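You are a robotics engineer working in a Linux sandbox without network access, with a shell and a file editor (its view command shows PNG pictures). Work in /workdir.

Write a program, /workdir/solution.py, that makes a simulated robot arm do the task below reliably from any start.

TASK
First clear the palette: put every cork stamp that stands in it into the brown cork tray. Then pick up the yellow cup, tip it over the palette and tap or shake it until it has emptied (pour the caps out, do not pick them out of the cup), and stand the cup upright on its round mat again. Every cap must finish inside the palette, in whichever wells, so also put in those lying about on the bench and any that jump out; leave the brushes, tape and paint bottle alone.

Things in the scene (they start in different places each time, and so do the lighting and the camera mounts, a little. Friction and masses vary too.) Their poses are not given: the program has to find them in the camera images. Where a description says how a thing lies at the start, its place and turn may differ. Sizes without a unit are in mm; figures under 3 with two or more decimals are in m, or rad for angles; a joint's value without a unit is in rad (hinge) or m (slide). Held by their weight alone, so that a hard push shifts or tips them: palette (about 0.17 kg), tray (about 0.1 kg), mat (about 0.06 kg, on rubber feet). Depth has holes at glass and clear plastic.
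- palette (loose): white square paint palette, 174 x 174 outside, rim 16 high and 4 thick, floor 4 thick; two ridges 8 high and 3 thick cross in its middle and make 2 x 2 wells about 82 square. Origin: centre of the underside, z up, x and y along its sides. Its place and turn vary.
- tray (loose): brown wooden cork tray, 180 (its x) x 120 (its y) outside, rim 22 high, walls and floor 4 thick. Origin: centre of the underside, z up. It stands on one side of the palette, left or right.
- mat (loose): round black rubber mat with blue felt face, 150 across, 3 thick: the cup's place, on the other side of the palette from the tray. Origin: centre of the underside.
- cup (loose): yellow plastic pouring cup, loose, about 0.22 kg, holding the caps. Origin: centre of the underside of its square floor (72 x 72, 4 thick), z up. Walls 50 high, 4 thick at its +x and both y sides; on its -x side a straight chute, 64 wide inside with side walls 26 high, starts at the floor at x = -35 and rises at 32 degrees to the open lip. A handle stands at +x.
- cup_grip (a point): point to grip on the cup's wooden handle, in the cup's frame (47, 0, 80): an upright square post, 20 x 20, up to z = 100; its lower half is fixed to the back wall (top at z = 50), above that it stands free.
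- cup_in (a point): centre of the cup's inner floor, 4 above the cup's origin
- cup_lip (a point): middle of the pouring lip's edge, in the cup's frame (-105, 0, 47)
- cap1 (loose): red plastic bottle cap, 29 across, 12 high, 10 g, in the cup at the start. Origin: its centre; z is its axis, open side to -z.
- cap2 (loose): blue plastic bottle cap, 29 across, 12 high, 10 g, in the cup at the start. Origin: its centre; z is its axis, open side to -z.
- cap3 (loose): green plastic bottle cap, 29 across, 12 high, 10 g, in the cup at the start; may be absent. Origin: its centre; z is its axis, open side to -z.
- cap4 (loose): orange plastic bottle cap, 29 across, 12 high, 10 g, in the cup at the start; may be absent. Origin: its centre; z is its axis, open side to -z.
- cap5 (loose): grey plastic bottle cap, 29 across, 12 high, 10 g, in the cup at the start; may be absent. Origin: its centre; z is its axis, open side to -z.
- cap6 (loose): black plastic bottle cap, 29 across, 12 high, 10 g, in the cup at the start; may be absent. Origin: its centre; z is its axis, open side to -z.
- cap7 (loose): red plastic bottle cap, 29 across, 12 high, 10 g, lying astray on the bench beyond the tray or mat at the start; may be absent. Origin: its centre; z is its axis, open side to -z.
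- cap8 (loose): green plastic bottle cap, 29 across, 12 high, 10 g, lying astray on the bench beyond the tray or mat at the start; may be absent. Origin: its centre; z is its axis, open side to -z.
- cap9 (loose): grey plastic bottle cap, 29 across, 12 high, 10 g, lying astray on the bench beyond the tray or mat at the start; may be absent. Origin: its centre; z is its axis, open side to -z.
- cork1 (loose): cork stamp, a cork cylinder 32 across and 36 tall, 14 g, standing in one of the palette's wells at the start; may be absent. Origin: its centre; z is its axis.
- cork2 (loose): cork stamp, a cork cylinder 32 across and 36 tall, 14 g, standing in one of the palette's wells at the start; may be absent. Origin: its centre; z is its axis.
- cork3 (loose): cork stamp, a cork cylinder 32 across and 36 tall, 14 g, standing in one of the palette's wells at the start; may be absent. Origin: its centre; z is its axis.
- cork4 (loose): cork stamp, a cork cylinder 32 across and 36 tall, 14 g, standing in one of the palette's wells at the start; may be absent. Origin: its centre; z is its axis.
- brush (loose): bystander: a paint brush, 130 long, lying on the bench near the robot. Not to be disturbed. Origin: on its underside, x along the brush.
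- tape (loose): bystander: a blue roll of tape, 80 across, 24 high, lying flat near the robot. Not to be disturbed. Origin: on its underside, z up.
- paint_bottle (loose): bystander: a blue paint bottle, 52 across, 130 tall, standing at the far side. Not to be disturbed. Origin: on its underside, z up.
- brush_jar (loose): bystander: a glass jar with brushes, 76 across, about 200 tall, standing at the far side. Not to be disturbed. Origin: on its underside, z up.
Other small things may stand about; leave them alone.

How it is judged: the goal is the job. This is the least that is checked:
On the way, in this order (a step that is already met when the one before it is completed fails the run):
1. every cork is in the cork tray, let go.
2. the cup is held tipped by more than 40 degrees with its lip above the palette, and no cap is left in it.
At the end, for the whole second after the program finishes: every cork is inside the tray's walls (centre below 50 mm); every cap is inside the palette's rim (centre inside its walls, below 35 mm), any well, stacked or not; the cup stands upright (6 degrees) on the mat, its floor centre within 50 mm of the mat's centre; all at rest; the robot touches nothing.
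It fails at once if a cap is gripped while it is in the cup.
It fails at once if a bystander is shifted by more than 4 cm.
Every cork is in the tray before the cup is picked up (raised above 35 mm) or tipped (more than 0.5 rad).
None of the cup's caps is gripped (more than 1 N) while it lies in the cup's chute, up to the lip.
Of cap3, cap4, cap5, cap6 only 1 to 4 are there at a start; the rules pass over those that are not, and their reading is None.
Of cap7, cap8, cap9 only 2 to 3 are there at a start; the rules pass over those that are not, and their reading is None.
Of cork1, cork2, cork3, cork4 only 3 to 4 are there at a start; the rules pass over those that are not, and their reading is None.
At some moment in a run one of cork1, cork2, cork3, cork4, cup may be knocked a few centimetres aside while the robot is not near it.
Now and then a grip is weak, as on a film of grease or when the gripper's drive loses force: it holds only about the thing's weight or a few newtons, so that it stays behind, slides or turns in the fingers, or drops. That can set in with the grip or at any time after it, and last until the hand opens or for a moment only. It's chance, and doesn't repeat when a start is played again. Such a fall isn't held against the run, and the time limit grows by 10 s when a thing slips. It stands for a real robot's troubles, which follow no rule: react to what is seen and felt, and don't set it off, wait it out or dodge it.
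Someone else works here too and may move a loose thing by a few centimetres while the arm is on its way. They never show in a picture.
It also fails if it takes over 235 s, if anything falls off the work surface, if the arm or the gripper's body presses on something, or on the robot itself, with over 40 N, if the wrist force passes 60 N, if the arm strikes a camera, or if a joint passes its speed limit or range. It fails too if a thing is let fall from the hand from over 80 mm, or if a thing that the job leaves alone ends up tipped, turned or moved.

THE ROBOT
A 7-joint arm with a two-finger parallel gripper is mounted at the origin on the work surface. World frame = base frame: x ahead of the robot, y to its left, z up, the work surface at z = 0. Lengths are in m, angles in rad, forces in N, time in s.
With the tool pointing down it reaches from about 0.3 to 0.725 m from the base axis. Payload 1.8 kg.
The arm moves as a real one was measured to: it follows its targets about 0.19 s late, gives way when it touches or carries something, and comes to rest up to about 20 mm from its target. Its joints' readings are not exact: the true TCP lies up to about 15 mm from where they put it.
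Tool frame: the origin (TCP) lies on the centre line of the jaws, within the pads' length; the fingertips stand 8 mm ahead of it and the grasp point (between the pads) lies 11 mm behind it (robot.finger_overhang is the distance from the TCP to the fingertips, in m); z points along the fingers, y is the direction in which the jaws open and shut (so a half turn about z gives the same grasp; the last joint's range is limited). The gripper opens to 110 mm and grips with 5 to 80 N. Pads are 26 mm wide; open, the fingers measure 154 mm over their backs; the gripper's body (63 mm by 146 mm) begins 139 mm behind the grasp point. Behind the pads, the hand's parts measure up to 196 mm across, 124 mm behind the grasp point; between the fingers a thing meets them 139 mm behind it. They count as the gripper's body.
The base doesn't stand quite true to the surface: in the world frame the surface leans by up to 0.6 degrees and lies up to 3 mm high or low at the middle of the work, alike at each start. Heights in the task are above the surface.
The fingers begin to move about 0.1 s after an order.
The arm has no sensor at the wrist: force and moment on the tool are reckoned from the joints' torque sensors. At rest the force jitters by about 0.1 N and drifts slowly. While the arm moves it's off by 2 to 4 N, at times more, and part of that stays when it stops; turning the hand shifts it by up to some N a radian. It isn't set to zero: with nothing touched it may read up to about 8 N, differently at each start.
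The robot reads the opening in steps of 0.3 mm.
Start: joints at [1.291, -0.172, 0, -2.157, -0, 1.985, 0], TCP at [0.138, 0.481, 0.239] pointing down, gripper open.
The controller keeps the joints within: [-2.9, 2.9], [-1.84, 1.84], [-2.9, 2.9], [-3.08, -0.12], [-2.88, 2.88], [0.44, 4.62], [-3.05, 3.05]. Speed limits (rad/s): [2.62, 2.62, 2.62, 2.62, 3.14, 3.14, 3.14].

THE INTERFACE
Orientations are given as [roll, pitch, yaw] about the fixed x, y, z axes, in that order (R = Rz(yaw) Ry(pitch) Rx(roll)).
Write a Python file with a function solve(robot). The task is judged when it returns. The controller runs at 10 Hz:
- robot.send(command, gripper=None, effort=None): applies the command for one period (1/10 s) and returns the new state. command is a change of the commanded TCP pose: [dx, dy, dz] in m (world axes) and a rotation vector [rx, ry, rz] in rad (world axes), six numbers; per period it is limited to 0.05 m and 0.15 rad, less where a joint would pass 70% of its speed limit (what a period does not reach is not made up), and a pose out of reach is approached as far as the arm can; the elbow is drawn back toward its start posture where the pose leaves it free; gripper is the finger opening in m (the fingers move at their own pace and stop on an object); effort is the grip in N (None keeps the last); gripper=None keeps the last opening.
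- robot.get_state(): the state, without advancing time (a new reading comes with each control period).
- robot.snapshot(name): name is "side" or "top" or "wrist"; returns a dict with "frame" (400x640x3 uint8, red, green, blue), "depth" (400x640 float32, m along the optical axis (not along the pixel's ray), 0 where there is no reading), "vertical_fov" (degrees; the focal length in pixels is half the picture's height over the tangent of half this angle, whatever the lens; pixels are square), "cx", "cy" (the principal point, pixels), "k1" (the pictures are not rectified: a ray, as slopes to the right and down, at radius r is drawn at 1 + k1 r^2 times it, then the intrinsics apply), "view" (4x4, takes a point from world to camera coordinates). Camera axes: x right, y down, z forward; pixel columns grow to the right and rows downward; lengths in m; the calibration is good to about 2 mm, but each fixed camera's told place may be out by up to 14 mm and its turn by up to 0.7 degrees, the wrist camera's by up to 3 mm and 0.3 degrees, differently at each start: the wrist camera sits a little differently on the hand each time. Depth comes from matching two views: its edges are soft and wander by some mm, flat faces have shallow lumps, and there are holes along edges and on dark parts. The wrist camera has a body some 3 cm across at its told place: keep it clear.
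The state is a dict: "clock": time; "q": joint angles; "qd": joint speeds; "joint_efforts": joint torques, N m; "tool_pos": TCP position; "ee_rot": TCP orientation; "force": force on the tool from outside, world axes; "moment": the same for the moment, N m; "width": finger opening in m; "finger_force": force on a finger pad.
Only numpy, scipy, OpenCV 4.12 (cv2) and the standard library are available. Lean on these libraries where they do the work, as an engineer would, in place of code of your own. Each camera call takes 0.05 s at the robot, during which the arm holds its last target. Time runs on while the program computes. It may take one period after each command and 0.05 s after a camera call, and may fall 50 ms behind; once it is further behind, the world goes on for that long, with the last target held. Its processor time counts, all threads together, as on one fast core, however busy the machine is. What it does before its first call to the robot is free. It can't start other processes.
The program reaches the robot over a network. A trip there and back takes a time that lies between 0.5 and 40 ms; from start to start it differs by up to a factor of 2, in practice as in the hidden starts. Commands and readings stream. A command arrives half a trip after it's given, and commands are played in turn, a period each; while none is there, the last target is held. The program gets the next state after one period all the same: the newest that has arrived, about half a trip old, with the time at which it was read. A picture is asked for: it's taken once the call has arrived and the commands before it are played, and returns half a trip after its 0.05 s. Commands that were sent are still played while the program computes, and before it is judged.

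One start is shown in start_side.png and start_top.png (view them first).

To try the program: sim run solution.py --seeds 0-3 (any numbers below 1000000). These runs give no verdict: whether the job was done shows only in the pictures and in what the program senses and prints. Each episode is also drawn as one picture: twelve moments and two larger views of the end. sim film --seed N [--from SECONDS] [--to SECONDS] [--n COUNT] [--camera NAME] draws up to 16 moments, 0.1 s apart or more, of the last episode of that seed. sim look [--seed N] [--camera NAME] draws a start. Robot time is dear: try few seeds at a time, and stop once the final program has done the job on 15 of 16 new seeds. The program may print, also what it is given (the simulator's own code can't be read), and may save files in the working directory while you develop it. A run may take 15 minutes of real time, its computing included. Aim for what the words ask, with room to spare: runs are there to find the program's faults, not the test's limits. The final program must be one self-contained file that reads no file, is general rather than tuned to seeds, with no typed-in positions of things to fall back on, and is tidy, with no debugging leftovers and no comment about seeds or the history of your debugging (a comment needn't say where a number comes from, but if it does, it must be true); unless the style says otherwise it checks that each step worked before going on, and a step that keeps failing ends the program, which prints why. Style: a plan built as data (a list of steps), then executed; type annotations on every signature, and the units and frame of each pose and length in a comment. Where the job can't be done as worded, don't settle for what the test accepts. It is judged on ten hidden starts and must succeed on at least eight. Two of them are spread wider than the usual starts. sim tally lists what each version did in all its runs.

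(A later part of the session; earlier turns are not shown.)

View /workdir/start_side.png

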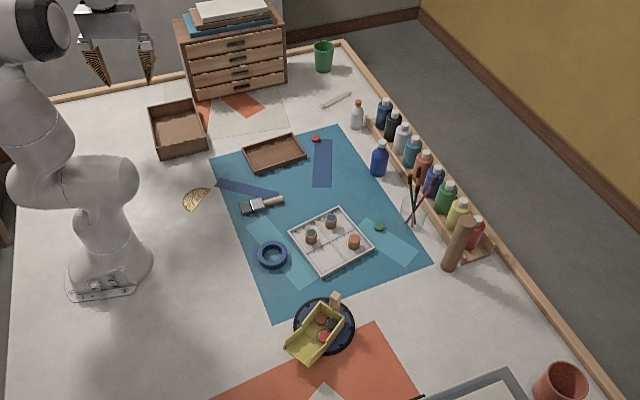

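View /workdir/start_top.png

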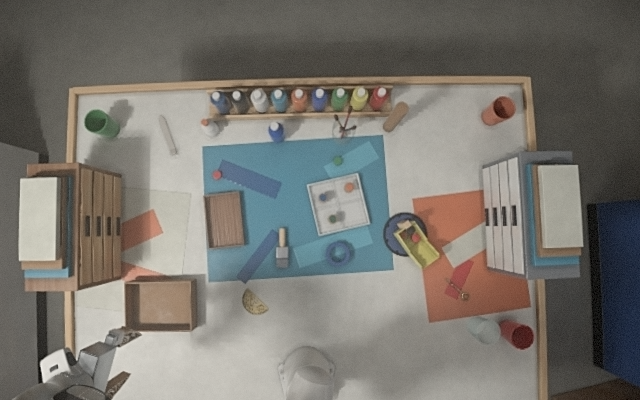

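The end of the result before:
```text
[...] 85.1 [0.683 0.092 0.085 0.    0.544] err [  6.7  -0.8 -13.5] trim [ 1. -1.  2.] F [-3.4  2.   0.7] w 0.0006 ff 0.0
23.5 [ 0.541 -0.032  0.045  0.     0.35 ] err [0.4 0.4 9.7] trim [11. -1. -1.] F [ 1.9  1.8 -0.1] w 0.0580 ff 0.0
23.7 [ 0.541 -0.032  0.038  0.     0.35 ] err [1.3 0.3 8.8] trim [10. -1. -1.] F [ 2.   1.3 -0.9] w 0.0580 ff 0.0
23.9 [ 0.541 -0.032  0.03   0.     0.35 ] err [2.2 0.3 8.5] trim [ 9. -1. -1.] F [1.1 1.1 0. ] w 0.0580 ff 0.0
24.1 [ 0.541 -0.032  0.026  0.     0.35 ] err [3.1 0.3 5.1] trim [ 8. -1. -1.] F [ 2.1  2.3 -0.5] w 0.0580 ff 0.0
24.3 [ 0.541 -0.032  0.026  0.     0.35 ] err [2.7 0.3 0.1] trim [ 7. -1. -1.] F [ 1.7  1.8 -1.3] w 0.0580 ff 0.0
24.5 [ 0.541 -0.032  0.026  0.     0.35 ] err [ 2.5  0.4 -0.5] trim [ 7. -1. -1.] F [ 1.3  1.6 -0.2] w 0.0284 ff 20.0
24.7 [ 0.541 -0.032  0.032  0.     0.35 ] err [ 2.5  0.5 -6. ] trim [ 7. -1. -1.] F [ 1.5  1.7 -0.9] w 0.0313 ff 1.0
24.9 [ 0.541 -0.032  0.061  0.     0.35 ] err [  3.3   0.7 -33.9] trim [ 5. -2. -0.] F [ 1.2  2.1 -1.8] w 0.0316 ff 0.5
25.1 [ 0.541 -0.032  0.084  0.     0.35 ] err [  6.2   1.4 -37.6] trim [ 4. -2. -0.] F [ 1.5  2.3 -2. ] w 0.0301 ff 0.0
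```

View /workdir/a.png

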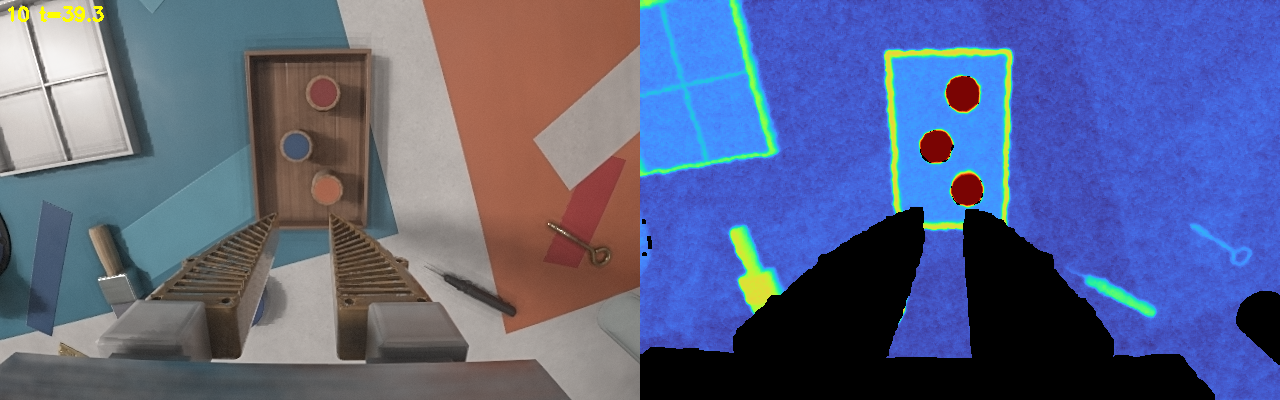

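```bash
cd /workdir; python3 - <<'E'
from ed import Ed
e=Ed()
e.rep("    job.corks = merge(job.corks, loose, job.view)\n","    job.corks = merge(job.corks, loose, job.view)\n    job.corks_in_tray = max(job.corks_in_tray, sum(tray.holds(cork.xy) for cork in corks))\n")
e.span("    tray = look_into(job, TRAY)","def corks_cleared",'''    for shape in (TRAY, PALETTE):
        look_into(job, shape)
        note_corks(job)


''')
e.rep("for z in (0.1, 0.2):","for z in (0.12, 0.22):")
e.rep("xy - 0.06 * direction(yaw)","xy - 0.075 * direction(yaw)")
e.rep('''    arm.move(at_height(arm.pose, LOW_TRAVEL))
    if not 0.008 < arm.width < 0.05:
        raise Setback(f"the {kind.name} did not come up with the fingers")
''','''
    def check_grip() -> None:
        if not 0.008 < arm.width < 0.05:
            raise Setback(f"the {kind.name} is not between the fingers")
        if not arm.grip_firm:
            raise Setback(f"the grip on the {kind.name} went weak")

    check_grip()
    arm.move(at_height(arm.pose, LOW_TRAVEL), watch=check_grip)
''')
e.rep("arm.width > 0.009 and arm.pose[2] > 0.08:","arm.width > 0.009 and arm.pose[2] > 0.07:")
e.save()
E
sed -n '/^# =* Job/,$p' solution.py
```

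```bash
cd /workdir; sed -n '/^# =* Perception/,/^# =* Job/p' solution.py; awk 'length>115{print FILENAME":"FNR": "length}' solution.py; wc -l solution.py
```

```text
# ========================================== Job ==========================================

@dataclass
class Job:
    """The arm and what is known of the scene (bench frame)."""
    arm: Arm
    lens: Lens
    view: View | None = None                # the latest wrist picture
    dishes: dict[Shape, Dish] = field(default_factory=dict)
    cup: Frame | None = None                # cup to bench, where it was last seen standing free
    held_cup: Frame | None = None           # cup to tool, while it is in the hand
    mat: Array | None = None                # m, bench xy of the mat's centre
    cup_yaw: float = 0.0                    # rad, how the cup stood on the mat
    tall: Array = field(default_factory=lambda: np.zeros((0, 3)))   # m, points on tall things
    corks: list[Piece] = field(default_factory=list)    # corks not yet in the tray
    caps: list[Piece] = field(default_factory=list)     # caps lying outside the palette
    cork_count: int = 0
    corks_in_tray: int = 0
    emptied: bool = False                   # the cup was seen to be empty
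    inspected: bool = False                 # the bench was searched since a thing was last handled


def say(job: Job, message: str) -> None:
    print(f"[{job.arm.state['clock']:5.1f} s] {message}")


# ---- Looking ----

def look(job: Job) -> View:
    """Come to rest, take a wrist picture and renew the bench frame from it."""
    arm = job.arm
    arm.settle(0.025)
    shot = arm.robot.snapshot("wrist")
    arm.state = arm.robot.get_state()
    job.view = View(shot, job.lens, arm.world_tool(), arm.width)
    arm.level, arm.bench_z = job.view.level, job.view.bench_z
    note_cup(job)
    return job.view


def update_dish(job: Job, shape: Shape) -> bool:
    """Find a dish again in the latest picture; says whether it was there."""
    dish = job.view.find_dish(shape, job.dishes[shape].xy)
    if dish:
        job.dishes[shape] = dish
    return dish is not None


def merge(known: list[Piece], found: list[Piece], view: View) -> list[Piece]:
    """Pieces found in a picture, plus the known ones in places that it does not show."""
    return found + [piece for piece in known if not view.sees(piece)
                    and all(distance(piece.xy, other.xy) > 0.024 for other in found)]


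def in_cup(job: Job, piece: Piece, margin: float) -> bool:
    """Whether a piece lies within a margin (m) of the cup's outline."""
    return box_distance(unapply(job.cup, np.array([[*piece.xy, piece.top]])), CUP_HULL)[0] < margin


def note_corks(job: Job) -> None:
    """Bring the list of corks outside the tray up to date with the latest picture."""
    corks, tray = job.view.find_corks(), job.dishes[TRAY]
    loose = [cork for cork in corks if not tray.holds(cork.xy) and 0.22 < np.hypot(*cork.xy) < 0.79
             and not in_cup(job, cork, 0.012)
             and not (job.emptied and job.dishes[PALETTE].beyond(cork.xy) < 0.01)]
    job.corks = merge(job.corks, loose, job.view)
    job.corks_in_tray = max(job.corks_in_tray, sum(tray.holds(cork.xy) for cork in corks))


def note_caps(job: Job) -> None:
    """Bring the list of caps outside the palette up to date with the latest picture."""
    palette, tray = job.dishes[PALETTE], job.dishes[TRAY]
    corks = job.view.find_corks()
    loose = [cap for cap in job.view.find_caps(palette, tray) if not palette.holds(cap.xy)
             and all(distance(cap.xy, cork.xy) > 0.024 for cork in corks) and not in_cup(job, cap, 0.003)
             and 0.22 < np.hypot(*cap.xy) < 0.79]
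    job.caps = merge(job.caps, loose + (job.view.find_heaped(palette) if job.emptied else []), job.view)


def note_cup(job: Job) -> None:
    """Note where the free cup is, if the latest picture shows it from above."""
    if job.cup is None or job.held_cup is not None or distance(job.view.camera[:2, 3], job.cup[:2, 3]) > 0.35:
        return
    if (cup := job.view.find_cup(job.cup, any_way_up=False)) is not None:
        job.cup = cup


def note_mat(job: Job) -> None:
    if distance(job.view.camera[:2, 3], job.mat) < 0.25 and (mat := job.view.find_mat(job.mat)) is not None:
        job.mat = mat


def note_all(job: Job) -> None:
    note_mat(job)
    note_corks(job)
    note_caps(job)


def scan(job: Job, poses: Sequence[Pose], note: Callable[[Job], None]) -> None:
    """Look from each pose, starting at the nearer end of the row, and note what is seen."""
    if distance(poses[-1][:2], job.arm.pose[:2]) < distance(poses[0][:2], job.arm.pose[:2]):
        poses = poses[::-1]
    for pose in poses:
        travel(job, pose)
        look(job)
        for shape in (PALETTE, TRAY):
            update_dish(job, shape)
        note(job)


def look_into(job: Job, shape: Shape) -> Dish:
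    """Look at a dish from beside it, so that the fingers do not hide it."""
    for z in (0.12, 0.22):
        xy = job.dishes[shape].xy
        yaw = heading(xy) + np.clip(job.arm.pose[5] - heading(xy), -0.6, 0.6)
        travel(job, down_pose(xy - 0.075 * direction(yaw), z, yaw))
        look(job)
        if update_dish(job, shape):
            return job.dishes[shape]
    raise Setback(f"cannot find the {shape.name}")


# ---- Moving clear of things ----

def obstacles(job: Job) -> Array:
    """Points (m, bench frame) on the tall things, the cup too unless it is in the hand."""
    if job.cup is None or job.held_cup is not None:
        return job.tall
    return np.vstack([job.tall, apply(job.cup, CUP_POINTS[::7])])


def path_clearance(points: Array, poses: Iterable[Pose], opening: float, cup: Frame | None = None) -> float:
    """Least gap (m) from bench points to the hand, and to a cup held at a cup-to-tool frame."""
    boxes, gap = hand_boxes(opening), np.inf
    for pose in poses:
        tool = pose_frame(pose)
        gap = min(gap, clearance(points, tool, boxes))
        if cup is not None:
            gap = min(gap, clearance(points, tool @ cup, CUP_HULL))
    return gap


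def travel(job: Job, goal: Pose, pace: float = 1.0, watch: Callable[[], None] | None = None) -> None:
    """Go to a pose, rising on the way as far as is needed to clear the tall things."""
    start, points = job.arm.pose, obstacles(job)
    count = int(distance(start[:2], goal[:2]) / 0.04 + abs(start[5] - goal[5]) / 0.3) + 2
    needed = min(0.035, *(path_clearance(points, [end], job.arm.opening, job.held_cup) - 0.002
                          for end in (start, goal)))
    for z in np.arange(max(LOW_TRAVEL, min(start[2], goal[2])), 0.32, 0.03):
        corners = [at_height(end, max(z, end[2])) for end in (start, goal)]
        if path_clearance(points, np.linspace(*corners, count), job.arm.opening, job.held_cup) >= needed:
            break
    route = [start, *corners, goal]
    legs = [pose for before, pose in zip(route, route[1:]) if distance(before, pose) > 1e-6]
    job.arm.move(*(legs or [goal]), pace=pace, watch=watch)


# ---- Corks and caps ----

@dataclass(frozen=True)
class Kind:
    """How one kind of piece is handled; sizes in m."""
    name: str
    radius: float
    home: Shape
    note: Callable[[Job], None]
    loose: Callable[[Job], list[Piece]]


CORK = Kind("cork", CORK_RADIUS, TRAY, note_corks, lambda job: job.corks)
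CAP = Kind("cap", CAP_RADIUS, PALETTE, note_caps, lambda job: job.caps)


def plan_grasp(job: Job, piece: Piece, kind: Kind) -> tuple[float, Pose, float]:
    """The merit, pose and finger opening (m) of the grasp that leaves most room round the hand."""
    tips = max(piece.top - 0.022, 0.001)    # m, bench z of the fingertips
    low = job.view.surface(piece.xy, 0.08, tips + 0.006)
    low = low[np.linalg.norm(low[:, :2] - piece.xy, axis=1) > kind.radius + 0.006]
    tall = obstacles(job)
    tall = tall[np.linalg.norm(tall[:, :2] - piece.xy, axis=1) < 0.17]
    ahead = heading(piece.xy)
    options = []
    for yaw in ahead + np.arange(-MAX_TWIST, MAX_TWIST, 0.13):
        pose = down_pose(piece.xy, tips + TIP, yaw)
        askew = 0.0 if piece.axis is None else abs(np.sin(yaw - piece.axis))
        turn = abs(yaw - job.arm.pose[5]) + 0.5 * abs(yaw - ahead)
        for spare in (0.026, 0.014):
            opening = 2 * kind.radius + spare
            room = min(path_clearance(low, [pose], opening), 0.008,
                       path_clearance(tall, [pose], opening) - 0.022)
            options.append((room + 0.25 * spare - 0.001 * turn - 0.01 * askew, pose, opening))
    return max(options, key=lambda option: option[0])


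def pick(job: Job, piece: Piece, kind: Kind) -> float:
    """Pick a piece up; returns how far (m) it reaches below the TCP."""
    arm = job.arm
    for _ in range(3):
        _, grasp, arm.opening = plan_grasp(job, piece, kind)
        travel(job, down_pose(piece.xy - 0.03 * direction(grasp[5]), 0.11, grasp[5]))
        look(job)
        update_dish(job, kind.home)
        kind.note(job)
        kind.loose(job)[:] = [other for other in kind.loose(job) if other is not piece]
        gaps = [distance(other.xy, piece.xy) for other in kind.loose(job)]
        nearby = [other for other, gap in zip(kind.loose(job), gaps) if gap < min(min(gaps) + 0.04, 0.1)]
        if not nearby:
            raise Setback(f"the {kind.name} is no longer where it was seen")
        seen = nearby[0] if len(nearby) == 1 else max(nearby, key=lambda other: plan_grasp(job, other, kind)[0])
        moved, piece = distance(seen.xy, piece.xy), seen
        if moved < 0.045 and job.view.sees(piece):
            break
    _, grasp, arm.opening = plan_grasp(job, piece, kind)
    above = at_height(grasp, max(piece.top, PALETTE.rim) + TIP + 0.012)
    arm.move(at_height(grasp, 0.08), above)
    arm.settle(0.004)
    on_bench = grasp[2] < TIP + 0.002
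    arm.creep(at_height(grasp, grasp[2] - 0.004 * on_bench))
    if arm.tool()[2, 3] - TIP > piece.top - 0.005:
        arm.move(at_height(grasp, LOW_TRAVEL))
        raise Setback(f"the fingers came down on something beside the {kind.name}")
    arm.fingers(0.0, 20.0)
    base = max(piece.top - (CORK_HEIGHT if kind is CORK else 2 * CAP_RADIUS), 0.0)
    reach = arm.tool()[2, 3] - base

    def check_grip() -> None:
        if not 0.008 < arm.width < 0.05:
            raise Setback(f"the {kind.name} is not between the fingers")
        if not arm.grip_firm:
            raise Setback(f"the grip on the {kind.name} went weak")

    check_grip()
    arm.move(at_height(arm.pose, LOW_TRAVEL), watch=check_grip)
    kind.loose(job)[:] = [other for other in kind.loose(job) if other is not piece]
    return reach


def plan_release(job: Job, dish: Dish, kind: Kind, reach: float) -> Pose:
    """A free spot in a dish for a piece that reaches so far (m) below the TCP."""
    inner = np.array(dish.shape.half) - FLOOR - kind.radius - 0.012
    spots = np.mgrid[-1:1:9j, -1:1:9j, 0:0:1j].reshape(3, -1).T * [*inner, 0.0]
    spots = apply(flat_frame(dish.xy, dish.yaw), spots)[:, :2]
    ahead = heading(dish.xy)
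    square = ahead + wrap(4 * (dish.yaw - ahead)) / 4
    hidden = GRID_XY[~job.view.known]
    hidden = hidden[dish.beyond(hidden) < -0.012]
    tall = obstacles(job)
    tall = tall[np.linalg.norm(tall[:, :2] - dish.xy, axis=1) < 0.25]
    opening = job.arm.width + 0.012
    half, back = kind.radius, opening / 2 + 0.009
    outline = np.array([[-half, half, -half, half, -1.0, 1.0], [-0.013, 0.013, -back, back, -1.0, 1.0]])
    options = []
    for base in (FLOOR + 0.003,) if kind is CORK else (0.01, 0.021):    # m, bench z of its underside
        things = np.vstack([job.view.surface(dish.xy, 0.13, base + 0.003),
                            np.c_[hidden, np.zeros(len(hidden))]])[::2]
        for spot in spots:
            for yaw in (square, square - np.copysign(np.pi / 2, square - ahead)):
                pose = down_pose(spot, base + reach, yaw)
                room = min(clearance(things, pose_frame(pose), outline), 0.011,
                           path_clearance(tall, [pose], opening) - 0.02)
                if kind is CORK:        # along the walls, to leave room for the others
                    bonus = 0.04 * distance(spot, dish.xy)
                else:                   # off the ridges, so that the cap lies flat
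                    bonus = 0.08 * min(*np.abs(unapply(flat_frame(dish.xy, dish.yaw), pose[:3])[:2]), 0.035)
                options.append((room + bonus - 0.002 * abs(yaw - job.arm.pose[5]) - 0.7 * base, pose))
    return max(options, key=lambda option: option[0])[1]


def place(job: Job, kind: Kind, reach: float) -> None:
    """Set the held piece down in its dish and let go."""
    arm = job.arm
    dish = look_into(job, kind.home)
    if arm.width < 0.008:
        raise Setback(f"the {kind.name} slipped from the fingers on the way")
    spot = plan_release(job, dish, kind, reach)
    arm.move(at_height(spot, LOW_TRAVEL), at_height(spot, spot[2] + 0.022))
    arm.settle(0.005)
    arm.creep(spot, holding=True)
    dropped = arm.width < 0.008
    arm.fingers(arm.width + 0.012)
    arm.move(at_height(arm.pose, LOW_TRAVEL))
    if dropped:
        raise Setback(f"the {kind.name} slipped from the fingers over the {dish.shape.name}")


def put_away(job: Job, kind: Kind) -> None:
    """Move every known loose piece of a kind into its dish, the nearest first."""
    for _ in range(12):
        if not kind.loose(job):
            return
        piece = min(kind.loose(job), key=lambda other: distance(other.xy, job.arm.pose[:2]))
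        place(job, kind, pick(job, piece, kind))
        say(job, f"put a {kind.name} in the {kind.home.name}")


# ---- The cup ----

def tipped_pose(lip: Array, yaw: float, tilt: float, held: Frame) -> Pose:
    """Tool pose that puts a held cup's lip at a bench point (m), turned and tipped (rad)."""
    turn = Rotation.from_euler("yz", [-tilt, yaw])
    return frame_pose(make_frame(lip - turn.apply(CUP_LIP), turn) @ np.linalg.inv(held))


@dataclass(frozen=True)
class Pour:
    """Where to pour: the lip's place (m, bench xy from the palette's centre) and the cup's yaw (rad)."""
    offset: Array
    yaw: float
    merit: float

    def pose(self, job: Job, held: Frame, degrees: float, z: float, back: float = 0.0) -> Pose:
        """Tool pose with the cup tipped and its lip at bench z, drawn back toward the handle (m)."""
        xy = job.dishes[PALETTE].xy + self.offset + back * direction(self.yaw)
        return tipped_pose(np.r_[xy, z], self.yaw, np.radians(degrees), held)


# Stages of the pour: tilt (degrees), bench z of the lip (m), lip drawn back (m).
POUR_ARRIVE = (0.0, 0.092, 0.0)
POUR_READY = (36.0, 0.04, 0.0)
POUR_BEGIN = (44.0, 0.024, 0.0)
POUR_END = (72.0, 0.03, 0.025)


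def plan_pour(job: Job, held: Frame, start: Pose) -> Pour:
    """The sideways pour that is within reach and leaves most room round the cup and the hand."""
    centre = job.dishes[PALETTE].xy
    side = -np.sign(held[1, 0])     # tipping this way round keeps the last joint mid-range
    options = []
    for turn in np.radians([55, 65, 75, 85, 95]):
        for inward in (0.0, 0.025):
            yaw = heading(centre) + side * turn
< truncated lines 332-334 >
... [*np.linspace(start, poses[0], 5)[2:], *poses[1:]], 0.02, held)
            reach = [stretch(pose) for pose in poses]
            merit = (min(room, 0.035) - max(max(reach) - 0.685, 0.4 - min(reach), 0.0) - 0.3 * inward
                     - 0.01 * abs(turn - np.radians(68)))
            options.append(Pour(pour.offset, yaw, merit))
    return max(options, key=lambda option: option.merit)


def plan_cup_grasp(job: Job, before: Pose | None = None) -> Pose:
    """Grip the handle between its front and back, so that the pads square up to the tipping load.

    The fingers run along the handle, or slant across it if the cup lies on its side.
    A grasp that was planned before is kept to where there is little to choose.
    """
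    options = []
    for side, slant in product((1, -1), (0.0, 1.0, -1.0)):
        grip = make_frame(CUP_GRIP + [0.0, 0.0, 0.008 * abs(slant)],
                          Rotation.from_euler("yxz", [slant, np.pi, side * np.pi / 2]))
        lean = np.pi - tilt_of(job.cup @ grip)      # rad, of the fingers from straight down
        if lean > 0.85:
            continue
        pose = frame_pose(job.cup @ grip)
        twist = abs(pose[5] - heading(pose[:2]))
        merit = min(path_clearance(job.tall, [pose], HANDLE_OPENING), 0.025) - 0.004 * twist
        merit += -0.5 if slant else plan_pour(job, np.linalg.inv(grip), pose).merit
        if before is not None:
            merit -= 0.02 * abs(pose[5] - before[5])
        options.append((merit - (twist > MAX_TWIST), pose))
    if not options:
        raise Setback("the cup lies so that its handle cannot be gripped")
    return max(options, key=lambda option: option[0])[1]


def find_free_cup(job: Job) -> None:
    """Find the cup in the latest picture, or else search the bench for it."""
    cup = job.view.find_cup(job.cup)
    for pose in sorted(FAR_VIEWS + NEAR_VIEWS, key=lambda view: distance(view[:2], job.cup[:2, 3])):
        if cup is not None:
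            break
        travel(job, pose)
        cup = look(job).find_cup(job.cup)
    if cup is None:
        raise Setback("cannot find the cup")
    job.cup = cup


def check_cup_in_hand(job: Job) -> None:
    """Raise if the handle has left the fingers."""
    if job.arm.width < 0.009:
        cup = job.arm.tool() @ job.held_cup
        job.cup, job.held_cup = flat_frame(cup[:2, 3], yaw_of(cup)), None
        raise Setback("the cup slipped from the fingers")


def check_cup_held(job: Job) -> None:
    """Raise if the handle has left the fingers or the grip on it has gone weak."""
    check_cup_in_hand(job)
    if not job.arm.grip_firm:
        raise Setback("the grip on the cup went weak")


def look_at_held_cup(job: Job) -> Frame:
    """Measure how the cup sits in the hand; returns its cup-to-bench frame."""
    view = look(job)
    check_cup_in_hand(job)
    cup = view.find_cup(view.tool @ job.held_cup)
    if cup is not None:
        held = np.linalg.inv(view.tool) @ cup
        handle = apply(held, np.array([0.047, 0.0, 0.09]))      # m, tool frame
        if np.linalg.norm(handle) < 0.04 and held[1, 0] * job.held_cup[1, 0] > 0.6:
            job.held_cup = held
        elif not job.arm.grip_firm:
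            job.cup, job.held_cup = cup, None
            raise Setback("the cup slipped from the fingers")
    return view.tool @ job.held_cup


def check_grip_square(job: Job) -> None:
    """Raise unless the handle lies along the fingers and well between them, as pouring needs."""
    if job.held_cup[2, 2] > -np.cos(0.2) or np.linalg.norm(apply(job.held_cup, CUP_GRIP)) > 0.017:
        raise Setback("the cup is askew in the fingers")


def go_over_cup(job: Job) -> Pose:
    """Hover over the free cup until it is seen where it is expected; returns the grasp pose."""
    job.arm.opening = HANDLE_OPENING
    job.cup = flat_frame(job.cup[:2, 3], yaw_of(job.cup)) if tilt_of(job.cup) > 0.5 else job.cup
    grasp = plan_cup_grasp(job)
    for _ in range(3):
        travel(job, backed(grasp, 0.1) - np.r_[0.02 * direction(grasp[5]), np.zeros(4)])
        look(job)
        find_free_cup(job)
        note_mat(job)
        expected, grasp = grasp, plan_cup_grasp(job, grasp)
        if distance(expected[:3], grasp[:3]) < 0.03 and distance(expected[3:], grasp[3:]) < 0.4:
            return grasp
    raise Setback("the cup is not seen in the same place twice")


def take_cup(job: Job, grasp: Pose) -> None:
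    """Grip the cup by its handle and lift it clear of the low things."""
    arm = job.arm
    if distance(arm.pose[:2], grasp[:2]) > 0.08 or abs(arm.pose[5] - grasp[5]) > 0.5:
        travel(job, backed(grasp, 0.1))
    arm.move(backed(grasp, 0.07), backed(grasp, 0.048))
    arm.settle(0.005)
    if arm.creep(grasp) > 0.012:
        raise Setback("the fingers came down on the cup")
    arm.fingers(0.0, 60.0)
    if not 0.012 < arm.width < 0.027:
        raise Setback("the fingers missed the cup's handle")
    job.held_cup = np.linalg.inv(arm.tool()) @ job.cup
    check_cup_held(job)
    arm.move(at_height(arm.pose, max(arm.pose[2] + 0.045, 0.115)), pace=0.6, watch=lambda: check_cup_held(job))
    look_at_held_cup(job)
    note_mat(job)


def shake(job: Job, yaw: float) -> None:
    """Jiggle the cup along its chute and from side to side."""
    arm = job.arm
    middle = arm.pose
    for axis in (direction(yaw), direction(yaw + np.pi / 2)):
        for sign in (1, 1, -1, -1) * 2:
            arm.step(middle + np.r_[0.007 * sign * axis, 0.004 * sign, 0.0, 0.0, 0.0], adapt=False)
            check_cup_held(job)
    arm.step(middle, adapt=False)
    arm.wait(0.3)


def tip_cup(job: Job) -> None:
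    """Carry the held cup to the palette, tip it and shake it until it is seen to be empty."""
    arm = job.arm

    def go(*stages: tuple[float, float, float], pace: float) -> None:
        """Turn the cup about its lip through the stages."""
        for first, last in zip(stages, stages[1:]):
            for stage in np.linspace(first, last, int(abs(last[0] - first[0]) / (pace * PERIOD)) + 2)[1:]:
                arm.step(pour.pose(job, job.held_cup, *stage))
                check_cup_held(job)

    check_grip_square(job)
    pour = plan_pour(job, job.held_cup, arm.pose)
    for _ in range(2):
        expected = job.dishes[PALETTE].xy
        travel(job, pour.pose(job, job.held_cup, *POUR_ARRIVE), 0.7, lambda: check_cup_held(job))
        look_at_held_cup(job)
        check_grip_square(job)
        update_dish(job, PALETTE)
        if distance(expected, job.dishes[PALETTE].xy) < 0.015:
            break
        pour = plan_pour(job, job.held_cup, arm.pose)
    go(POUR_ARRIVE, POUR_READY, pace=25.0)
    look_at_held_cup(job)
    check_grip_square(job)
    update_dish(job, PALETTE)
    go(POUR_READY, POUR_BEGIN, pace=15.0)
    go(POUR_BEGIN, POUR_END, pace=9.0)
    stage = POUR_END
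    for degrees, z in ((76.0, 0.04), (86.0, 0.046), (96.0, 0.052)):
        go(stage, stage := (degrees, z, POUR_END[2]), pace=10.0)
        shake(job, pour.yaw)
        job.emptied = not look_at_cup_contents(job)
        if job.emptied:
            break
    go(stage, (stage[0] - 15.0, 0.07, 0.0), (0.0, 0.1, 0.0), pace=35.0)


def look_at_cup_contents(job: Job) -> bool:
    """Whether there is still a cap in the held cup."""
    cup = look_at_held_cup(job)
    return job.view.cup_has_caps(cup)


def set_cup_down(job: Job) -> None:
    """Stand the held cup on the middle of the mat and let go."""
    arm = job.arm

    def over_mat(z: float) -> Pose:
        """Tool pose with the cup upright over the mat, its floor at bench z (m), turned as it stood."""
        options = []
        for turn in np.arange(-2.4, 2.5, 0.4):
            pose = frame_pose(flat_frame(job.mat, job.cup_yaw + turn, z) @ np.linalg.inv(job.held_cup))
            room = min(path_clearance(job.tall, [pose], HANDLE_OPENING, job.held_cup), 0.02)
            awkward = max(stretch(pose) - 0.66, 0.0) + (abs(pose[5] - heading(pose[:2])) > MAX_TWIST)
            options.append((room - awkward - 0.012 * abs(turn) - 0.005 * abs(pose[5] - arm.pose[5]), pose))
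        return max(options, key=lambda option: option[0])[1]

    travel(job, over_mat(0.05), 0.8, lambda: check_cup_held(job))
    look_at_held_cup(job)
    note_mat(job)
    arm.move(over_mat(0.02), watch=lambda: check_cup_held(job))
    arm.settle(0.006)
    arm.creep(at_height(arm.pose, arm.pose[2] - 0.02 + MAT_HEIGHT - 0.006), holding=True, speed=0.025)
    job.cup, job.held_cup = arm.tool() @ job.held_cup, None
    let_go(job)


def let_go(job: Job) -> None:
    """Open the fingers, draw them back and rise above the cup's height."""
    arm = job.arm
    arm.fingers(max(arm.width, HANDLE_OPENING))
    if arm.pose[2] < 0.16:
        clear = backed(arm.pose, 0.05)
        arm.move(clear, at_height(clear, max(clear[2], 0.165)))


def set_cup_down_here(job: Job) -> None:
    """Turn the held cup upright about its lip and lower it on to whatever is under it."""
    arm = job.arm
    cup = arm.tool() @ job.held_cup
    if apply(cup, CUP_POINTS)[:, 2].min() > 0.006 or tilt_of(cup) > 0.6:
        lip, yaw = apply(cup, CUP_LIP), heading(cup[:2, 1]) - np.pi / 2
        arm.move(*(tipped_pose(np.r_[lip[:2], z], yaw, share * tilt_of(cup), job.held_cup)
                   for share, z in ((0.5, max(lip[2], 0.05)), (0.0, CUP_LIP[2] + 0.028))))
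        arm.creep(at_height(arm.pose, arm.pose[2] - 0.028), holding=True)


def free_hand(job: Job) -> None:
    """After a setback, set down whatever is held (the cup on its mat if the grip allows) and get clear."""
    arm = job.arm
    with suppress(Setback):
        if job.held_cup is not None:
            look_at_held_cup(job)
            check_cup_held(job)
            set_cup_down(job)
    with suppress(Setback):
        if job.held_cup is not None:
            set_cup_down_here(job)
        elif arm.opening == 0.0 and arm.width > 0.009 and arm.pose[2] > 0.07:
            arm.creep(at_height(arm.pose, 0.04), holding=True)
    if job.held_cup is not None:
        job.cup, job.held_cup = arm.tool() @ job.held_cup, None
    with suppress(Setback):
        let_go(job)


# ========================================== Steps ==========================================

def survey(job: Job) -> None:
    """Find the dishes, the cup, the mat, the corks and the tall things."""
    views, cups, job.cup = [], [], None
    for pose in FAR_VIEWS + NEAR_VIEWS:
        travel(job, pose)
        views.append(view := look(job))
        for dish in filter(None, (view.find_dish(PALETTE), view.find_dish(TRAY))):
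            job.dishes[dish.shape] = max(dish, job.dishes.get(dish.shape, dish), key=lambda seen: seen.score)
        if (cup := view.find_cup(any_way_up=False)) is not None and tilt_of(cup) < 0.1:
            cups.append((distance(view.camera[:2, 3], cup[:2, 3]), cup))
        if len(views) >= len(FAR_VIEWS) and cups and len(job.dishes) == 2:
            break
    else:
        raise Setback(f"found {len(job.dishes)} of the 2 dishes, and the cup in {len(cups)} pictures")
    job.cup = min(cups, key=lambda seen: seen[0])[1]
    job.mat, job.cup_yaw = job.cup[:2, 3], yaw_of(job.cup)      # it starts on its mat
    tall = np.vstack([view.tall_points() for view in views])
    tall = tall[(box_distance(unapply(job.cup, tall), CUP_HULL) > 0.035) & (np.hypot(*tall[:, :2].T) > 0.2)]
    job.tall = 0.012 * np.unique(np.rint(tall / 0.012).astype(int), axis=0)
    for job.view in views:
        note_all(job)
    job.cork_count = max(sum(job.dishes[PALETTE].beyond(cork.xy) < 0.01 for cork in view.find_corks())
                         for view in views)


def scene_known(job: Job) -> bool:
    return job.mat is not None and job.cork_count > 0


def clear_corks(job: Job) -> None:
    """Put the corks in the tray, then look over the palette and count them in the tray."""
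    if not job.corks:
        scan(job, FAR_VIEWS + NEAR_VIEWS, note_corks)
    put_away(job, CORK)
    for shape in (TRAY, PALETTE):
        look_into(job, shape)
        note_corks(job)


def corks_cleared(job: Job) -> bool:
    return not job.corks and job.corks_in_tray >= job.cork_count


def pour_caps(job: Job) -> None:
    if job.held_cup is None:
        take_cup(job, go_over_cup(job))
    tip_cup(job)


def cup_emptied(job: Job) -> bool:
    return job.emptied


def stand_cup(job: Job) -> None:
    """Put the cup back on its mat, then look at how it stands and whether it is empty."""
    if job.held_cup is None:
        grasp = go_over_cup(job)
        if cup_stands(job):
            return
        take_cup(job, grasp)
    set_cup_down(job)
    look(job)
    find_free_cup(job)
    note_mat(job)
    job.emptied = not job.view.cup_has_caps(job.cup)


def cup_stands(job: Job) -> bool:
    return job.held_cup is None and tilt_of(job.cup) < 0.08 and distance(job.cup[:2, 3], job.mat) < 0.035


def gather_caps(job: Job) -> None:
    put_away(job, CAP)


def caps_gathered(job: Job) -> bool:
    return not job.caps


def inspect(job: Job) -> None:
    """Search the whole bench for anything that jumped out, was dropped or was knocked aside."""
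    scan(job, FAR_VIEWS + NEAR_VIEWS, note_all)
    job.inspected = True


def bench_inspected(job: Job) -> bool:
    return job.inspected


@dataclass(frozen=True)
class Step:
    """One step of the plan: what to do, how to tell that it is done, and how often to try."""
    name: str
    act: Callable[[Job], None]
    done: Callable[[Job], bool]
    tries: int


PLAN = [
    Step("survey the bench", survey, scene_known, 2),
    Step("put the corks in the tray", clear_corks, corks_cleared, 8),
    Step("pour the caps into the palette", pour_caps, cup_emptied, 5),
    Step("stand the cup on its mat", stand_cup, cup_stands, 5),
    Step("put the stray caps in the palette", gather_caps, caps_gathered, 9),
    Step("inspect the bench", inspect, bench_inspected, 6),
]


def attempt(job: Job, step: Step) -> str:
    """Try a step once and free the hand if it goes wrong; returns how it went."""
    job.inspected = False
    try:
        step.act(job)
        return "done" if step.done(job) else "the check afterwards shows that there is more to do"
    except Setback as setback:
        free_hand(job)
        return str(setback)


def execute(job: Job, plan: Sequence[Step]) -> None:
    """Keep working on the first step whose check fails, until none does or one is out of tries."""
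    outcomes: dict[Step, list[str]] = {step: [] for step in plan}
    while step := next((step for step in plan if not step.done(job)), None):
        if len(outcomes[step]) >= step.tries:
            raise GiveUp(f"tried {step.tries} times to {step.name}; the last time: {outcomes[step][-1]}")
        outcomes[step].append(attempt(job, step))
        say(job, f"{step.name}: {outcomes[step][-1]}")
    say(job, "the job is done")


def solve(robot: Any) -> None:
    job = Job(Arm(robot), Lens(robot.snapshot("wrist")))
    try:
        execute(job, PLAN)
    except GiveUp as reason:
        say(job, f"giving up: {reason}")
```

```text
# ======================================= Perception =======================================

def disc(radius: float) -> Array:
    """Round structuring element of a radius (m) for the height map."""
    size = 2 * round(radius / CELL) + 1
    return cv2.getStructuringElement(cv2.MORPH_ELLIPSE, (size, size))


def cell_xy(cells: Array) -> Array:
    """Bench xy (m) of height-map cells given as (row, column)."""
    return GRID_ORIGIN + CELL * cells


GRID_XY = cell_xy(np.moveaxis(np.indices(GRID_SHAPE), 0, -1))   # m, bench xy of every cell


class Lens:
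    """The wrist camera's intrinsics."""

    def __init__(self, shot: dict[str, Any]) -> None:
        rows, columns = shot["depth"].shape
        focal = rows / 2 / np.tan(np.radians(shot["vertical_fov"]) / 2)
        self.matrix = np.array([[focal, 0.0, shot["cx"]], [0.0, focal, shot["cy"]], [0.0, 0.0, 1.0]])
        self.distortion = np.array([shot["k1"], 0.0, 0.0, 0.0])
        pixels = np.moveaxis(np.indices((rows, columns))[::-1], 0, -1).astype(np.float32)
        slopes = cv2.undistortPoints(pixels.reshape(-1, 1, 2), self.matrix, self.distortion)
        self.rays = np.dstack([slopes.reshape(rows, columns, 2), np.ones((rows, columns), np.float32)])

    def sample(self, picture: Array, points: Array) -> Array:
        """A picture's values where points (m, camera frame) are drawn; 0 outside it."""
        values = np.zeros(len(points), picture.dtype)
        ahead = np.all(np.abs(points[:, :2]) < 1.5 * points[:, 2:], axis=1)
        if ahead.any():
            pixels = cv2.projectPoints(points[ahead], np.zeros(3), np.zeros(3), self.matrix, self.distortion)[0]
            values[ahead] = ndimage.map_coordinates(picture, pixels[:, 0].T[::-1], order=0)
        return values


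class View:
    """One wrist picture as coloured points and as a height map, both in the bench frame."""

    def __init__(self, shot: dict[str, Any], lens: Lens, world_tool: Frame, width: float) -> None:
        self.lens = lens
        self.depth = cv2.medianBlur(shot["depth"], 3)
        camera = np.linalg.inv(shot["view"])
        seen = lens.rays * self.depth[..., None]
        self.hsv = cv2.cvtColor(shot["frame"], cv2.COLOR_RGB2HSV)
        in_tool = cv2.transform(seen, (np.linalg.inv(world_tool) @ camera)[:3])
        self.unblocked = ~self._hand_mask(in_tool, width)
        self.valid = (self.depth > 0) & self.unblocked

        self.level, self.bench_z = self._fit_bench(apply(camera, seen[::6, ::6][self.valid[::6, ::6]]),
                                                   world_tool[:3, 3])
        self.tool = make_frame(world_tool[:3, 3] - [0.0, 0.0, self.bench_z],
                               self.level * Rotation.from_matrix(world_tool[:3, :3]))
        self.camera = self.tool @ np.linalg.inv(world_tool) @ camera
        self.points = cv2.transform(seen, self.camera[:3])
        self.valid &= cv2.morphologyEx(self.depth, cv2.MORPH_GRADIENT, np.ones((3, 3))) < 0.03
        self.height, self.known = self._top_down(self.points[..., 2])
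        self._fill_open_caps()

    def _hand_mask(self, in_tool: Array, width: float) -> Array:
        """Pixels that show the hand or what is between its pads."""
        x, y, z = np.moveaxis(in_tool, -1, 0)
        fingers = (np.abs(x) < 0.025) & (np.abs(y) < width / 2 + 0.012 + 0.4 * (TIP - z)) & (z < TIP + 0.008)
        hand = (fingers | (z < -0.11) & (np.abs(x) < 0.06) & (np.abs(y) < 0.12)) & (self.depth > 0)
        return cv2.dilate(hand.astype(np.uint8), np.ones((11, 11))) > 0

    @staticmethod
    def _fit_bench(points: Array, tcp: Array) -> tuple[Rotation, float]:
        """The turn that levels the work surface, and its world z (m) under the TCP."""
        points = points[np.abs(points[:, 2]) < 0.035]
        if len(points) < 200:
            raise Setback("the wrist camera does not see the bench")
        basis = np.c_[points[:, :2] - tcp[:2], np.ones(len(points))]
        residual = points[:, 2] - np.median(points[:, 2])
        for below, above in ((0.02, 0.012), (0.01, 0.005), (0.006, 0.003), (0.004, 0.002), (0.002, 0.002)):
            inliers = (residual > -below) & (residual < above)
            plane = np.linalg.lstsq(basis[inliers], points[inliers, 2], rcond=None)[0]
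            residual = points[:, 2] - basis @ plane
        return Rotation.from_rotvec([-plane[1], plane[0], 0.0]), float(plane[2])

    def _top_down(self, values: Array) -> tuple[Array, Array]:
        """Largest per-pixel value in each cell of the height map, and which cells were seen."""
        cells = np.rint((self.points[self.valid][:, :2] - GRID_ORIGIN) / CELL).astype(int)
        inside = np.all((cells >= 0) & (cells < GRID_SHAPE), axis=1)
        grid = np.full(GRID_SHAPE, -1.0, np.float32)
        np.maximum.at(grid.reshape(-1), cells[inside] @ [GRID_SHAPE[1], 1], values[self.valid][inside])
        grid = np.where(grid > -1, grid, cv2.morphologyEx(grid, cv2.MORPH_CLOSE, np.ones((3, 3))))
        return np.where(grid > -1, grid, 0.0).astype(np.float32), grid > -1

    def _fill_open_caps(self) -> None:
        """Depth shows a cap lying open side up only as a faint ring; draw it in at its full height."""
        rows, columns = CELL * (np.indices((23, 23)) - 11)
        radius, sector = np.hypot(rows, columns), np.arctan2(rows, columns) // (np.pi / 4) % 8

        def mean_over(values: Array, shape: Array) -> Array:
            return cv2.filter2D(values.astype(np.float32), -1, shape / shape.sum())

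        wall = np.abs(radius - 0.013) < 0.0025
        floor = mean_over(self.height, radius < 0.007)
        sectors = np.sort([mean_over(self.height, wall & (sector == k)) for k in range(8)], axis=0) - floor
        bare = mean_over(self.known & (self.height < floor + 0.001), np.abs(radius - 0.02) < 0.002)
        ring = ((sectors[0] > 0.0008) & (sectors[1] > 0.0017) & (sectors[3] > 0.0026) & (sectors[7] < 0.0115)
                & (floor > 0.0003) & (floor < 0.008) & (bare > 0.3) & (mean_over(self.known, radius < 0.015) > 0.9))
        strength = np.where(ring, sectors[:4].mean(axis=0), 0.0)
        for row, column in np.argwhere(ring & (strength == cv2.dilate(strength, disc(0.02)))):
            cap = np.linalg.norm(GRID_XY - GRID_XY[row, column], axis=-1) < CAP_RADIUS
            self.height[cap] = np.maximum(self.height[cap], floor[row, column] + CAP_HEIGHT - 0.002)
            self.known[cap] = True

    def sees(self, piece: Piece) -> bool:
        """Whether a piece and a margin round it are within the picture and clear of the hand."""
        outline = [[*(piece.xy + 0.023 * direction(angle)), z]
                   for angle in np.arange(12) * np.pi / 6 for z in (0.0, piece.top)]
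        return bool(self.lens.sample(self.unblocked.view(np.uint8), unapply(self.camera, np.array(outline))).all())

    def surface(self, xy: Array, radius: float, above: float) -> Array:
        """Height-map points (m, bench frame) near xy that stand higher than a bench z."""
        raised = self.height > above
        points = np.c_[GRID_XY[raised], self.height[raised]]
        return points[np.linalg.norm(points[:, :2] - xy, axis=1) < radius]

    def tall_points(self) -> Array:
        """Points (m, bench frame) on everything too tall to travel over, glass included."""
        points = self.points[::2, ::2][self.valid[::2, ::2]]
        clear = (self.depth == 0) & (self.hsv[..., 2] > 60)
        glass = cv2.morphologyEx(clear.astype(np.uint8), cv2.MORPH_OPEN, np.ones((9, 9)))
        glass = cv2.morphologyEx(glass, cv2.MORPH_CLOSE, np.ones((25, 25)))
        feet = GRID_XY[::4, ::4].reshape(-1, 2)
        for z in (0.0, 0.07):
            feet = feet[self.lens.sample(glass, unapply(self.camera, np.c_[feet, np.full(len(feet), z)])) > 0]
        columns = [np.c_[feet, np.full(len(feet), z)] for z in np.arange(0.01, 0.13, 0.02)]
        return np.vstack([points[points[:, 2] > 0.05], *columns])

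    def find_dish(self, shape: Shape, near: Array | None = None) -> Dish | None:
        """Match a dish's rim round a floor of its colour, anywhere or about a bench xy (m)."""
        rim = (self.height > 0.008) & (self.height < shape.rim + 0.008)
        white = -self._top_down(self.hsv[..., 1] / np.float32(-256))[0] < 0.2
        floor = self.known & (self.height > 0.002) & (self.height < 0.007) & (white == shape.white)
        evidence, floor = (cv2.resize(layer.astype(np.float32), None, fx=0.5, fy=0.5, interpolation=cv2.INTER_AREA)
                           for layer in (rim - 1.0 * (self.height > 0.048), floor))
        on_floor = cv2.blur(floor, (23, 23)) > 0.2
        centres = GRID_XY[::2, ::2] + CELL / 2
        if near is not None:
            low = np.maximum((near - GRID_ORIGIN - 0.2) / (2 * CELL), 0).astype(int)
            window = np.s_[low[0]:low[0] + 100, low[1]:low[1] + 100]
            evidence, centres, on_floor = evidence[window], centres[window], on_floor[window]
        offsets = (np.moveaxis(np.indices((69, 69)), 0, -1) - 34) * 2 * CELL
        best = Dish(shape, np.zeros(2), 0.0)
        for yaw in np.arange(0.0, np.pi / 2 if shape.half[0] == shape.half[1] else np.pi, np.radians(4)):
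            edge = np.abs(Dish(shape, np.zeros(2), yaw).beyond(offsets) + FLOOR / 2)
            on, beside = edge < 0.003, np.abs(edge - 0.012) < 0.003
            match = on_floor * cv2.filter2D(evidence, -1, on / on.sum() - beside / beside.sum(),
                                            borderType=cv2.BORDER_CONSTANT)
            peak = np.unravel_index(match.argmax(), match.shape)
            if match[peak] > best.score:
                best = Dish(shape, centres[peak], yaw, float(match[peak]))
        if best.score < 0.42:
            return None
        xy = GRID_XY[rim]
        xy = xy[np.abs(best.beyond(xy) + FLOOR / 2) < 0.008]
        fit = least_squares(lambda p: Dish(shape, p[:2], p[2]).beyond(xy) + FLOOR / 2, [*best.xy, best.yaw],
                            loss="soft_l1", f_scale=0.003, x_scale=[1, 1, 10], max_nfev=10).x
        return Dish(shape, fit[:2], fit[2], best.score)

    def _round_blobs(self, mask: Array, smallest: float, largest: float) -> list[Piece]:
        """Places where a mask holds a disc with a radius between two bounds (m)."""
        depth = cv2.distanceTransform(mask.astype(np.uint8), cv2.DIST_L2, 5) * CELL
        peaks = np.argwhere((depth >= smallest) & (depth == cv2.dilate(depth, disc(0.01))))
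        pieces: list[Piece] = []
        for peak in sorted(peaks, key=lambda cell: -depth[tuple(cell)]):
            xy = cell_xy(peak)
            if depth[tuple(peak)] > largest or any(distance(xy, p.xy) < 0.024 for p in pieces):
                continue
            window = np.s_[max(peak[0] - 14, 0):peak[0] + 15, max(peak[1] - 14, 0):peak[1] + 15]
            cells, heights = GRID_XY[window][mask[window]], self.height[window][mask[window]]
            for _ in range(3):
                own = np.linalg.norm(cells - xy, axis=1) < 0.02
                xy = cells[own].mean(axis=0)
            spread, axes = np.linalg.eigh(np.cov(cells[own].T))
            pieces.append(Piece(xy, float(np.percentile(heights[own], 75)),
                                heading(axes[:, 1]) if spread[1] > 2.2 * spread[0] else None))
        return [piece for piece in pieces if self.sees(piece)]

    def find_corks(self) -> list[Piece]:
        """Corks, standing or lying: free-standing knobs of the right size, away from the cup."""
        high = self.height > 0.026
        corks = []
        for blob in self._round_blobs(high, 0.0105, 0.022):
            radius = np.linalg.norm(GRID_XY - blob.xy, axis=-1)
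            if (0.03 < blob.top < 0.047 and np.count_nonzero(self.height[radius < 0.03] > 0.052) < 3
                    and high[(radius > 0.024) & (radius < 0.03)].mean() < 0.4 and not self._at_cup(blob, 0.008)):
                corks.append(blob)
        return corks

    def _at_cup(self, piece: Piece, margin: float) -> bool:
        """Whether a piece lies within a margin (m) of the outline of the cup's yellow parts."""
        if len(self.cup_points) < 50:
            return False
        outline = cv2.convexHull(np.float32(1000 * self.cup_points[:, :2]))     # mm, bench xy
        return cv2.pointPolygonTest(outline, tuple(1000 * piece.xy), True) > -1000 * margin

    def find_caps(self, palette: Dish, tray: Dish) -> list[Piece]:
        """Caps lying either way up or standing on edge, also against or on a dish's rim."""
        raised = self.height > 0.0065
        for dish in (palette, tray):
            edge = dish.beyond(GRID_XY)
            rim, inside = np.abs(edge + FLOOR / 2) < 0.0055, edge < 0
            raised &= ~(rim & (self.height < dish.shape.rim + 0.004)) & ~(inside & (self.height < 0.0105))
        labels, _ = ndimage.label(raised)
        single = np.zeros(GRID_SHAPE, bool)     # blobs no larger than one cap
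        for label, window in enumerate(ndimage.find_objects(labels), 1):
            blob = labels[window] == label
            if max(blob.shape) * CELL <= 0.044 and self.height[window][blob].max() < 0.037:
                single[window] |= blob
        at_rim = np.abs(palette.beyond(GRID_XY)) < 0.033
        flat = self._round_blobs(raised & (self.height > 0.008) & (self.height < 0.0175), 0.0115, 0.019)
        on_edge = self._round_blobs(single & (self.height > 0.014), 0.004, 0.014)
        leaning = self._round_blobs(single & at_rim, 0.009, 0.019)
        perched = self._round_blobs((self.height > 0.0215) & (self.height < 0.036) & at_rim, 0.011, 0.019)
        caps: list[Piece] = []
        for blob in ([blob for blob in flat if blob.top < 0.0165] + leaning + perched
                     + [blob for blob in on_edge if blob.top > 0.024]):
            if all(distance(blob.xy, cap.xy) > 0.02 for cap in caps) and not self._at_cup(blob, 0.003):
                caps.append(blob)
        return caps

    def find_heaped(self, palette: Dish) -> list[Piece]:
        """Caps piled so high in the palette that their centres stand well above its rim."""
        heaps = self._round_blobs((self.height > 0.036) & (palette.beyond(GRID_XY) < 0.01), 0.006, 0.02)
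        return [heap for heap in heaps if 0.0415 < heap.top < 0.06]

    @cached_property
    def raised(self) -> Array:
        """Pixels on things that stand on the bench or are held over it."""
        x, y, z = np.moveaxis(self.points, -1, 0)
        return self.valid & (z > 0.007) & (z < 0.26) & (x < 0.8) & (np.abs(y) < 0.55)

    @cached_property
    def yellow(self) -> Array:
        """Raised pixels of the cup's hue, which shifts with the light but stays above that of wood."""
        hue = self.hsv[..., 0]
        warm = self.raised & (cv2.inRange(self.hsv, (17, 75, 45), (36, 255, 255)) > 0)
        commonest = 19 + int(np.bincount(hue[warm], minlength=37)[19:].argmax())
        return warm & (hue >= commonest - 4)

    @cached_property
    def cup_points(self) -> Array:
        """Points (m, bench frame) on the largest raised yellow thing, and on glints within it."""
        yellow = self.yellow
        count, labels, stats, _ = cv2.connectedComponentsWithStats(
            cv2.dilate(yellow.astype(np.uint8), np.ones((9, 9))))
        if count < 2:
            return np.zeros((0, 3))
        points = self.points[yellow & (labels == 1 + stats[1:, cv2.CC_STAT_AREA].argmax())]
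        pale = (cv2.inRange(self.hsv, (18, 35, 130), (38, 255, 255)) > 0) | (self.hsv[..., 2] > 225)
        glints = self.points[pale & self.raised & ~yellow & (self.points[..., 2] > 0.02)]
        gaps = cKDTree(points[::10]).query(glints, distance_upper_bound=0.035)[0]
        return np.vstack([points, glints[gaps < 0.035]]).astype(float)

    def find_cup(self, guess: Frame | None = None, any_way_up: bool = True) -> Frame | None:
        """Cup-to-bench frame, fitted from a guess, failing that from upright, failing that any way up."""
        points = self.cup_points
        if len(points) < 700:
            return None
        points = points[::len(points) // 350]
        middle = points.mean(axis=0)
        along = heading(np.linalg.eigh(np.cov(points[:, :2].T))[1][:, 1])
        upright = [Rotation.from_euler("z", along + turn) for turn in (0.0, np.pi)]
        toppled = [turn * Rotation.from_euler("xy", angles, degrees=True) for turn in upright
                   for angles in ((90, 0), (-90, 0), (0, -35), (0, -80), (0, 70), (180, 20)) if any_way_up]
        best, score = None, 0.0
        for starts in ([] if guess is None else [guess],
                       *([make_frame(middle - turn.apply([-0.03, 0.0, 0.03]), turn) for turn in turns]
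                         for turns in (upright, toppled))):
            best, score = max([(best, score), *(self._fit_cup(points, start) for start in starts)],
                              key=lambda fit: fit[1])
            if score > 0.86:
                break
        if score < (0.78 if any_way_up else 0.84):
            return None
        around = self.points[::2, ::2][self.valid[::2, ::2]].astype(float)
        around = around[np.linalg.norm(around - apply(best, CUP_GRIP), axis=1) < 0.06]
        handle = around[box_distance(unapply(best, around), CUP_BODY[-1:]) < 0.005]
        return self._fit_cup(np.vstack([points, handle[::len(handle) // 100 + 1]]), best)[0]

    def _fit_cup(self, points: Array, cup: Frame) -> tuple[Frame, float]:
        """ICP on the faces turned to the camera: the cup's frame and a score for the fit.

        The score is the share of the points that lie on the cup, less the share of the cup
        that the camera would have had to see through. It drops for a cup that is mostly out of
        sight or sunk into the bench.
        """
        for scale in (0.01, 0.004, 0.002):      # m, misfit at which a point's weight halves
            facing = np.sum(CUP_NORMALS * (unapply(cup, self.camera[:3, 3]) - CUP_POINTS), axis=1) > 0
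            tree, normals = cKDTree(CUP_POINTS[facing]), CUP_NORMALS[facing]
            for _ in range(6):
                local = unapply(cup, points)
                gaps, nearest = tree.query(local)
                offsets = local - tree.data[nearest]
                along = np.where(gaps[:, None] < 0.003, normals[nearest], offsets / (gaps[:, None] + 1e-9))
                weights = (1 + (gaps / scale) ** 2) ** -0.5
                change = np.linalg.lstsq(np.c_[along, np.cross(local, along)] * weights[:, None],
                                         np.sum(offsets * along, axis=1) * weights, rcond=1e-3)[0]
                cup = cup @ make_frame(change[:3], Rotation.from_rotvec(change[3:]))
        model = unapply(self.camera, apply(cup, CUP_POINTS[::8]))
        through = self.lens.sample(self.depth, model) > model[:, 2] + 0.025
        sunk = max(-apply(cup, CUP_POINTS)[:, 2].min() - 0.005, 0.0)
        unseen = max(0.6 - self.lens.sample(self.valid.view(np.uint8), model).mean(), 0.0)
        return cup, float(np.mean(gaps < 0.003) - np.mean(through) - 20 * sunk - unseen)

    def cup_has_caps(self, cup: Frame) -> bool:
        """Whether something stands proud of the cup's floor or chute."""
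        local = unapply(cup, self.points[self.valid & ~self.yellow])
        local = local[box_distance(local, np.array([[-0.1, 0.028, -0.027, 0.027, 0.004, 0.065]])) < 0]
        bed = np.minimum(local[:, 2] - FLOOR, unapply(CHUTE, local)[:, 2])
        return np.count_nonzero((bed > 0.006) & (bed < 0.033)) > 90

    def find_mat(self, near: Array) -> Array | None:
        """Centre (m, bench xy) of the dark round mat about a bench xy; the cup may hide part of it."""
        low = self.known & (self.height < 0.008)
        brightness = self._top_down(self.hsv[..., 2].astype(np.float32))[0]
        close = low & (np.linalg.norm(GRID_XY - near, axis=-1) < 0.17)
        if not close.any():
            return None
        dark = brightness < 0.62 * np.percentile(brightness[close], 70)
        evidence = (close * ((self.height > 0.002) * 1.0 + dark - 1.0)).astype(np.float32)
        kernel = disc(MAT_RADIUS + 0.016).astype(np.float32)
        kernel = 2 * np.pad(disc(MAT_RADIUS), (len(kernel) - len(disc(MAT_RADIUS))) // 2) - kernel
        match = cv2.filter2D(evidence, -1, kernel, borderType=cv2.BORDER_CONSTANT)
        centre = cell_xy(np.array(np.unravel_index(match.argmax(), match.shape)))
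        on_mat = evidence[np.linalg.norm(GRID_XY - centre, axis=-1) < MAT_RADIUS]
        return centre if on_mat.mean() > 0.1 else None


# ========================================== Job ==========================================
solution.py:511: 116
1450 solution.py
```

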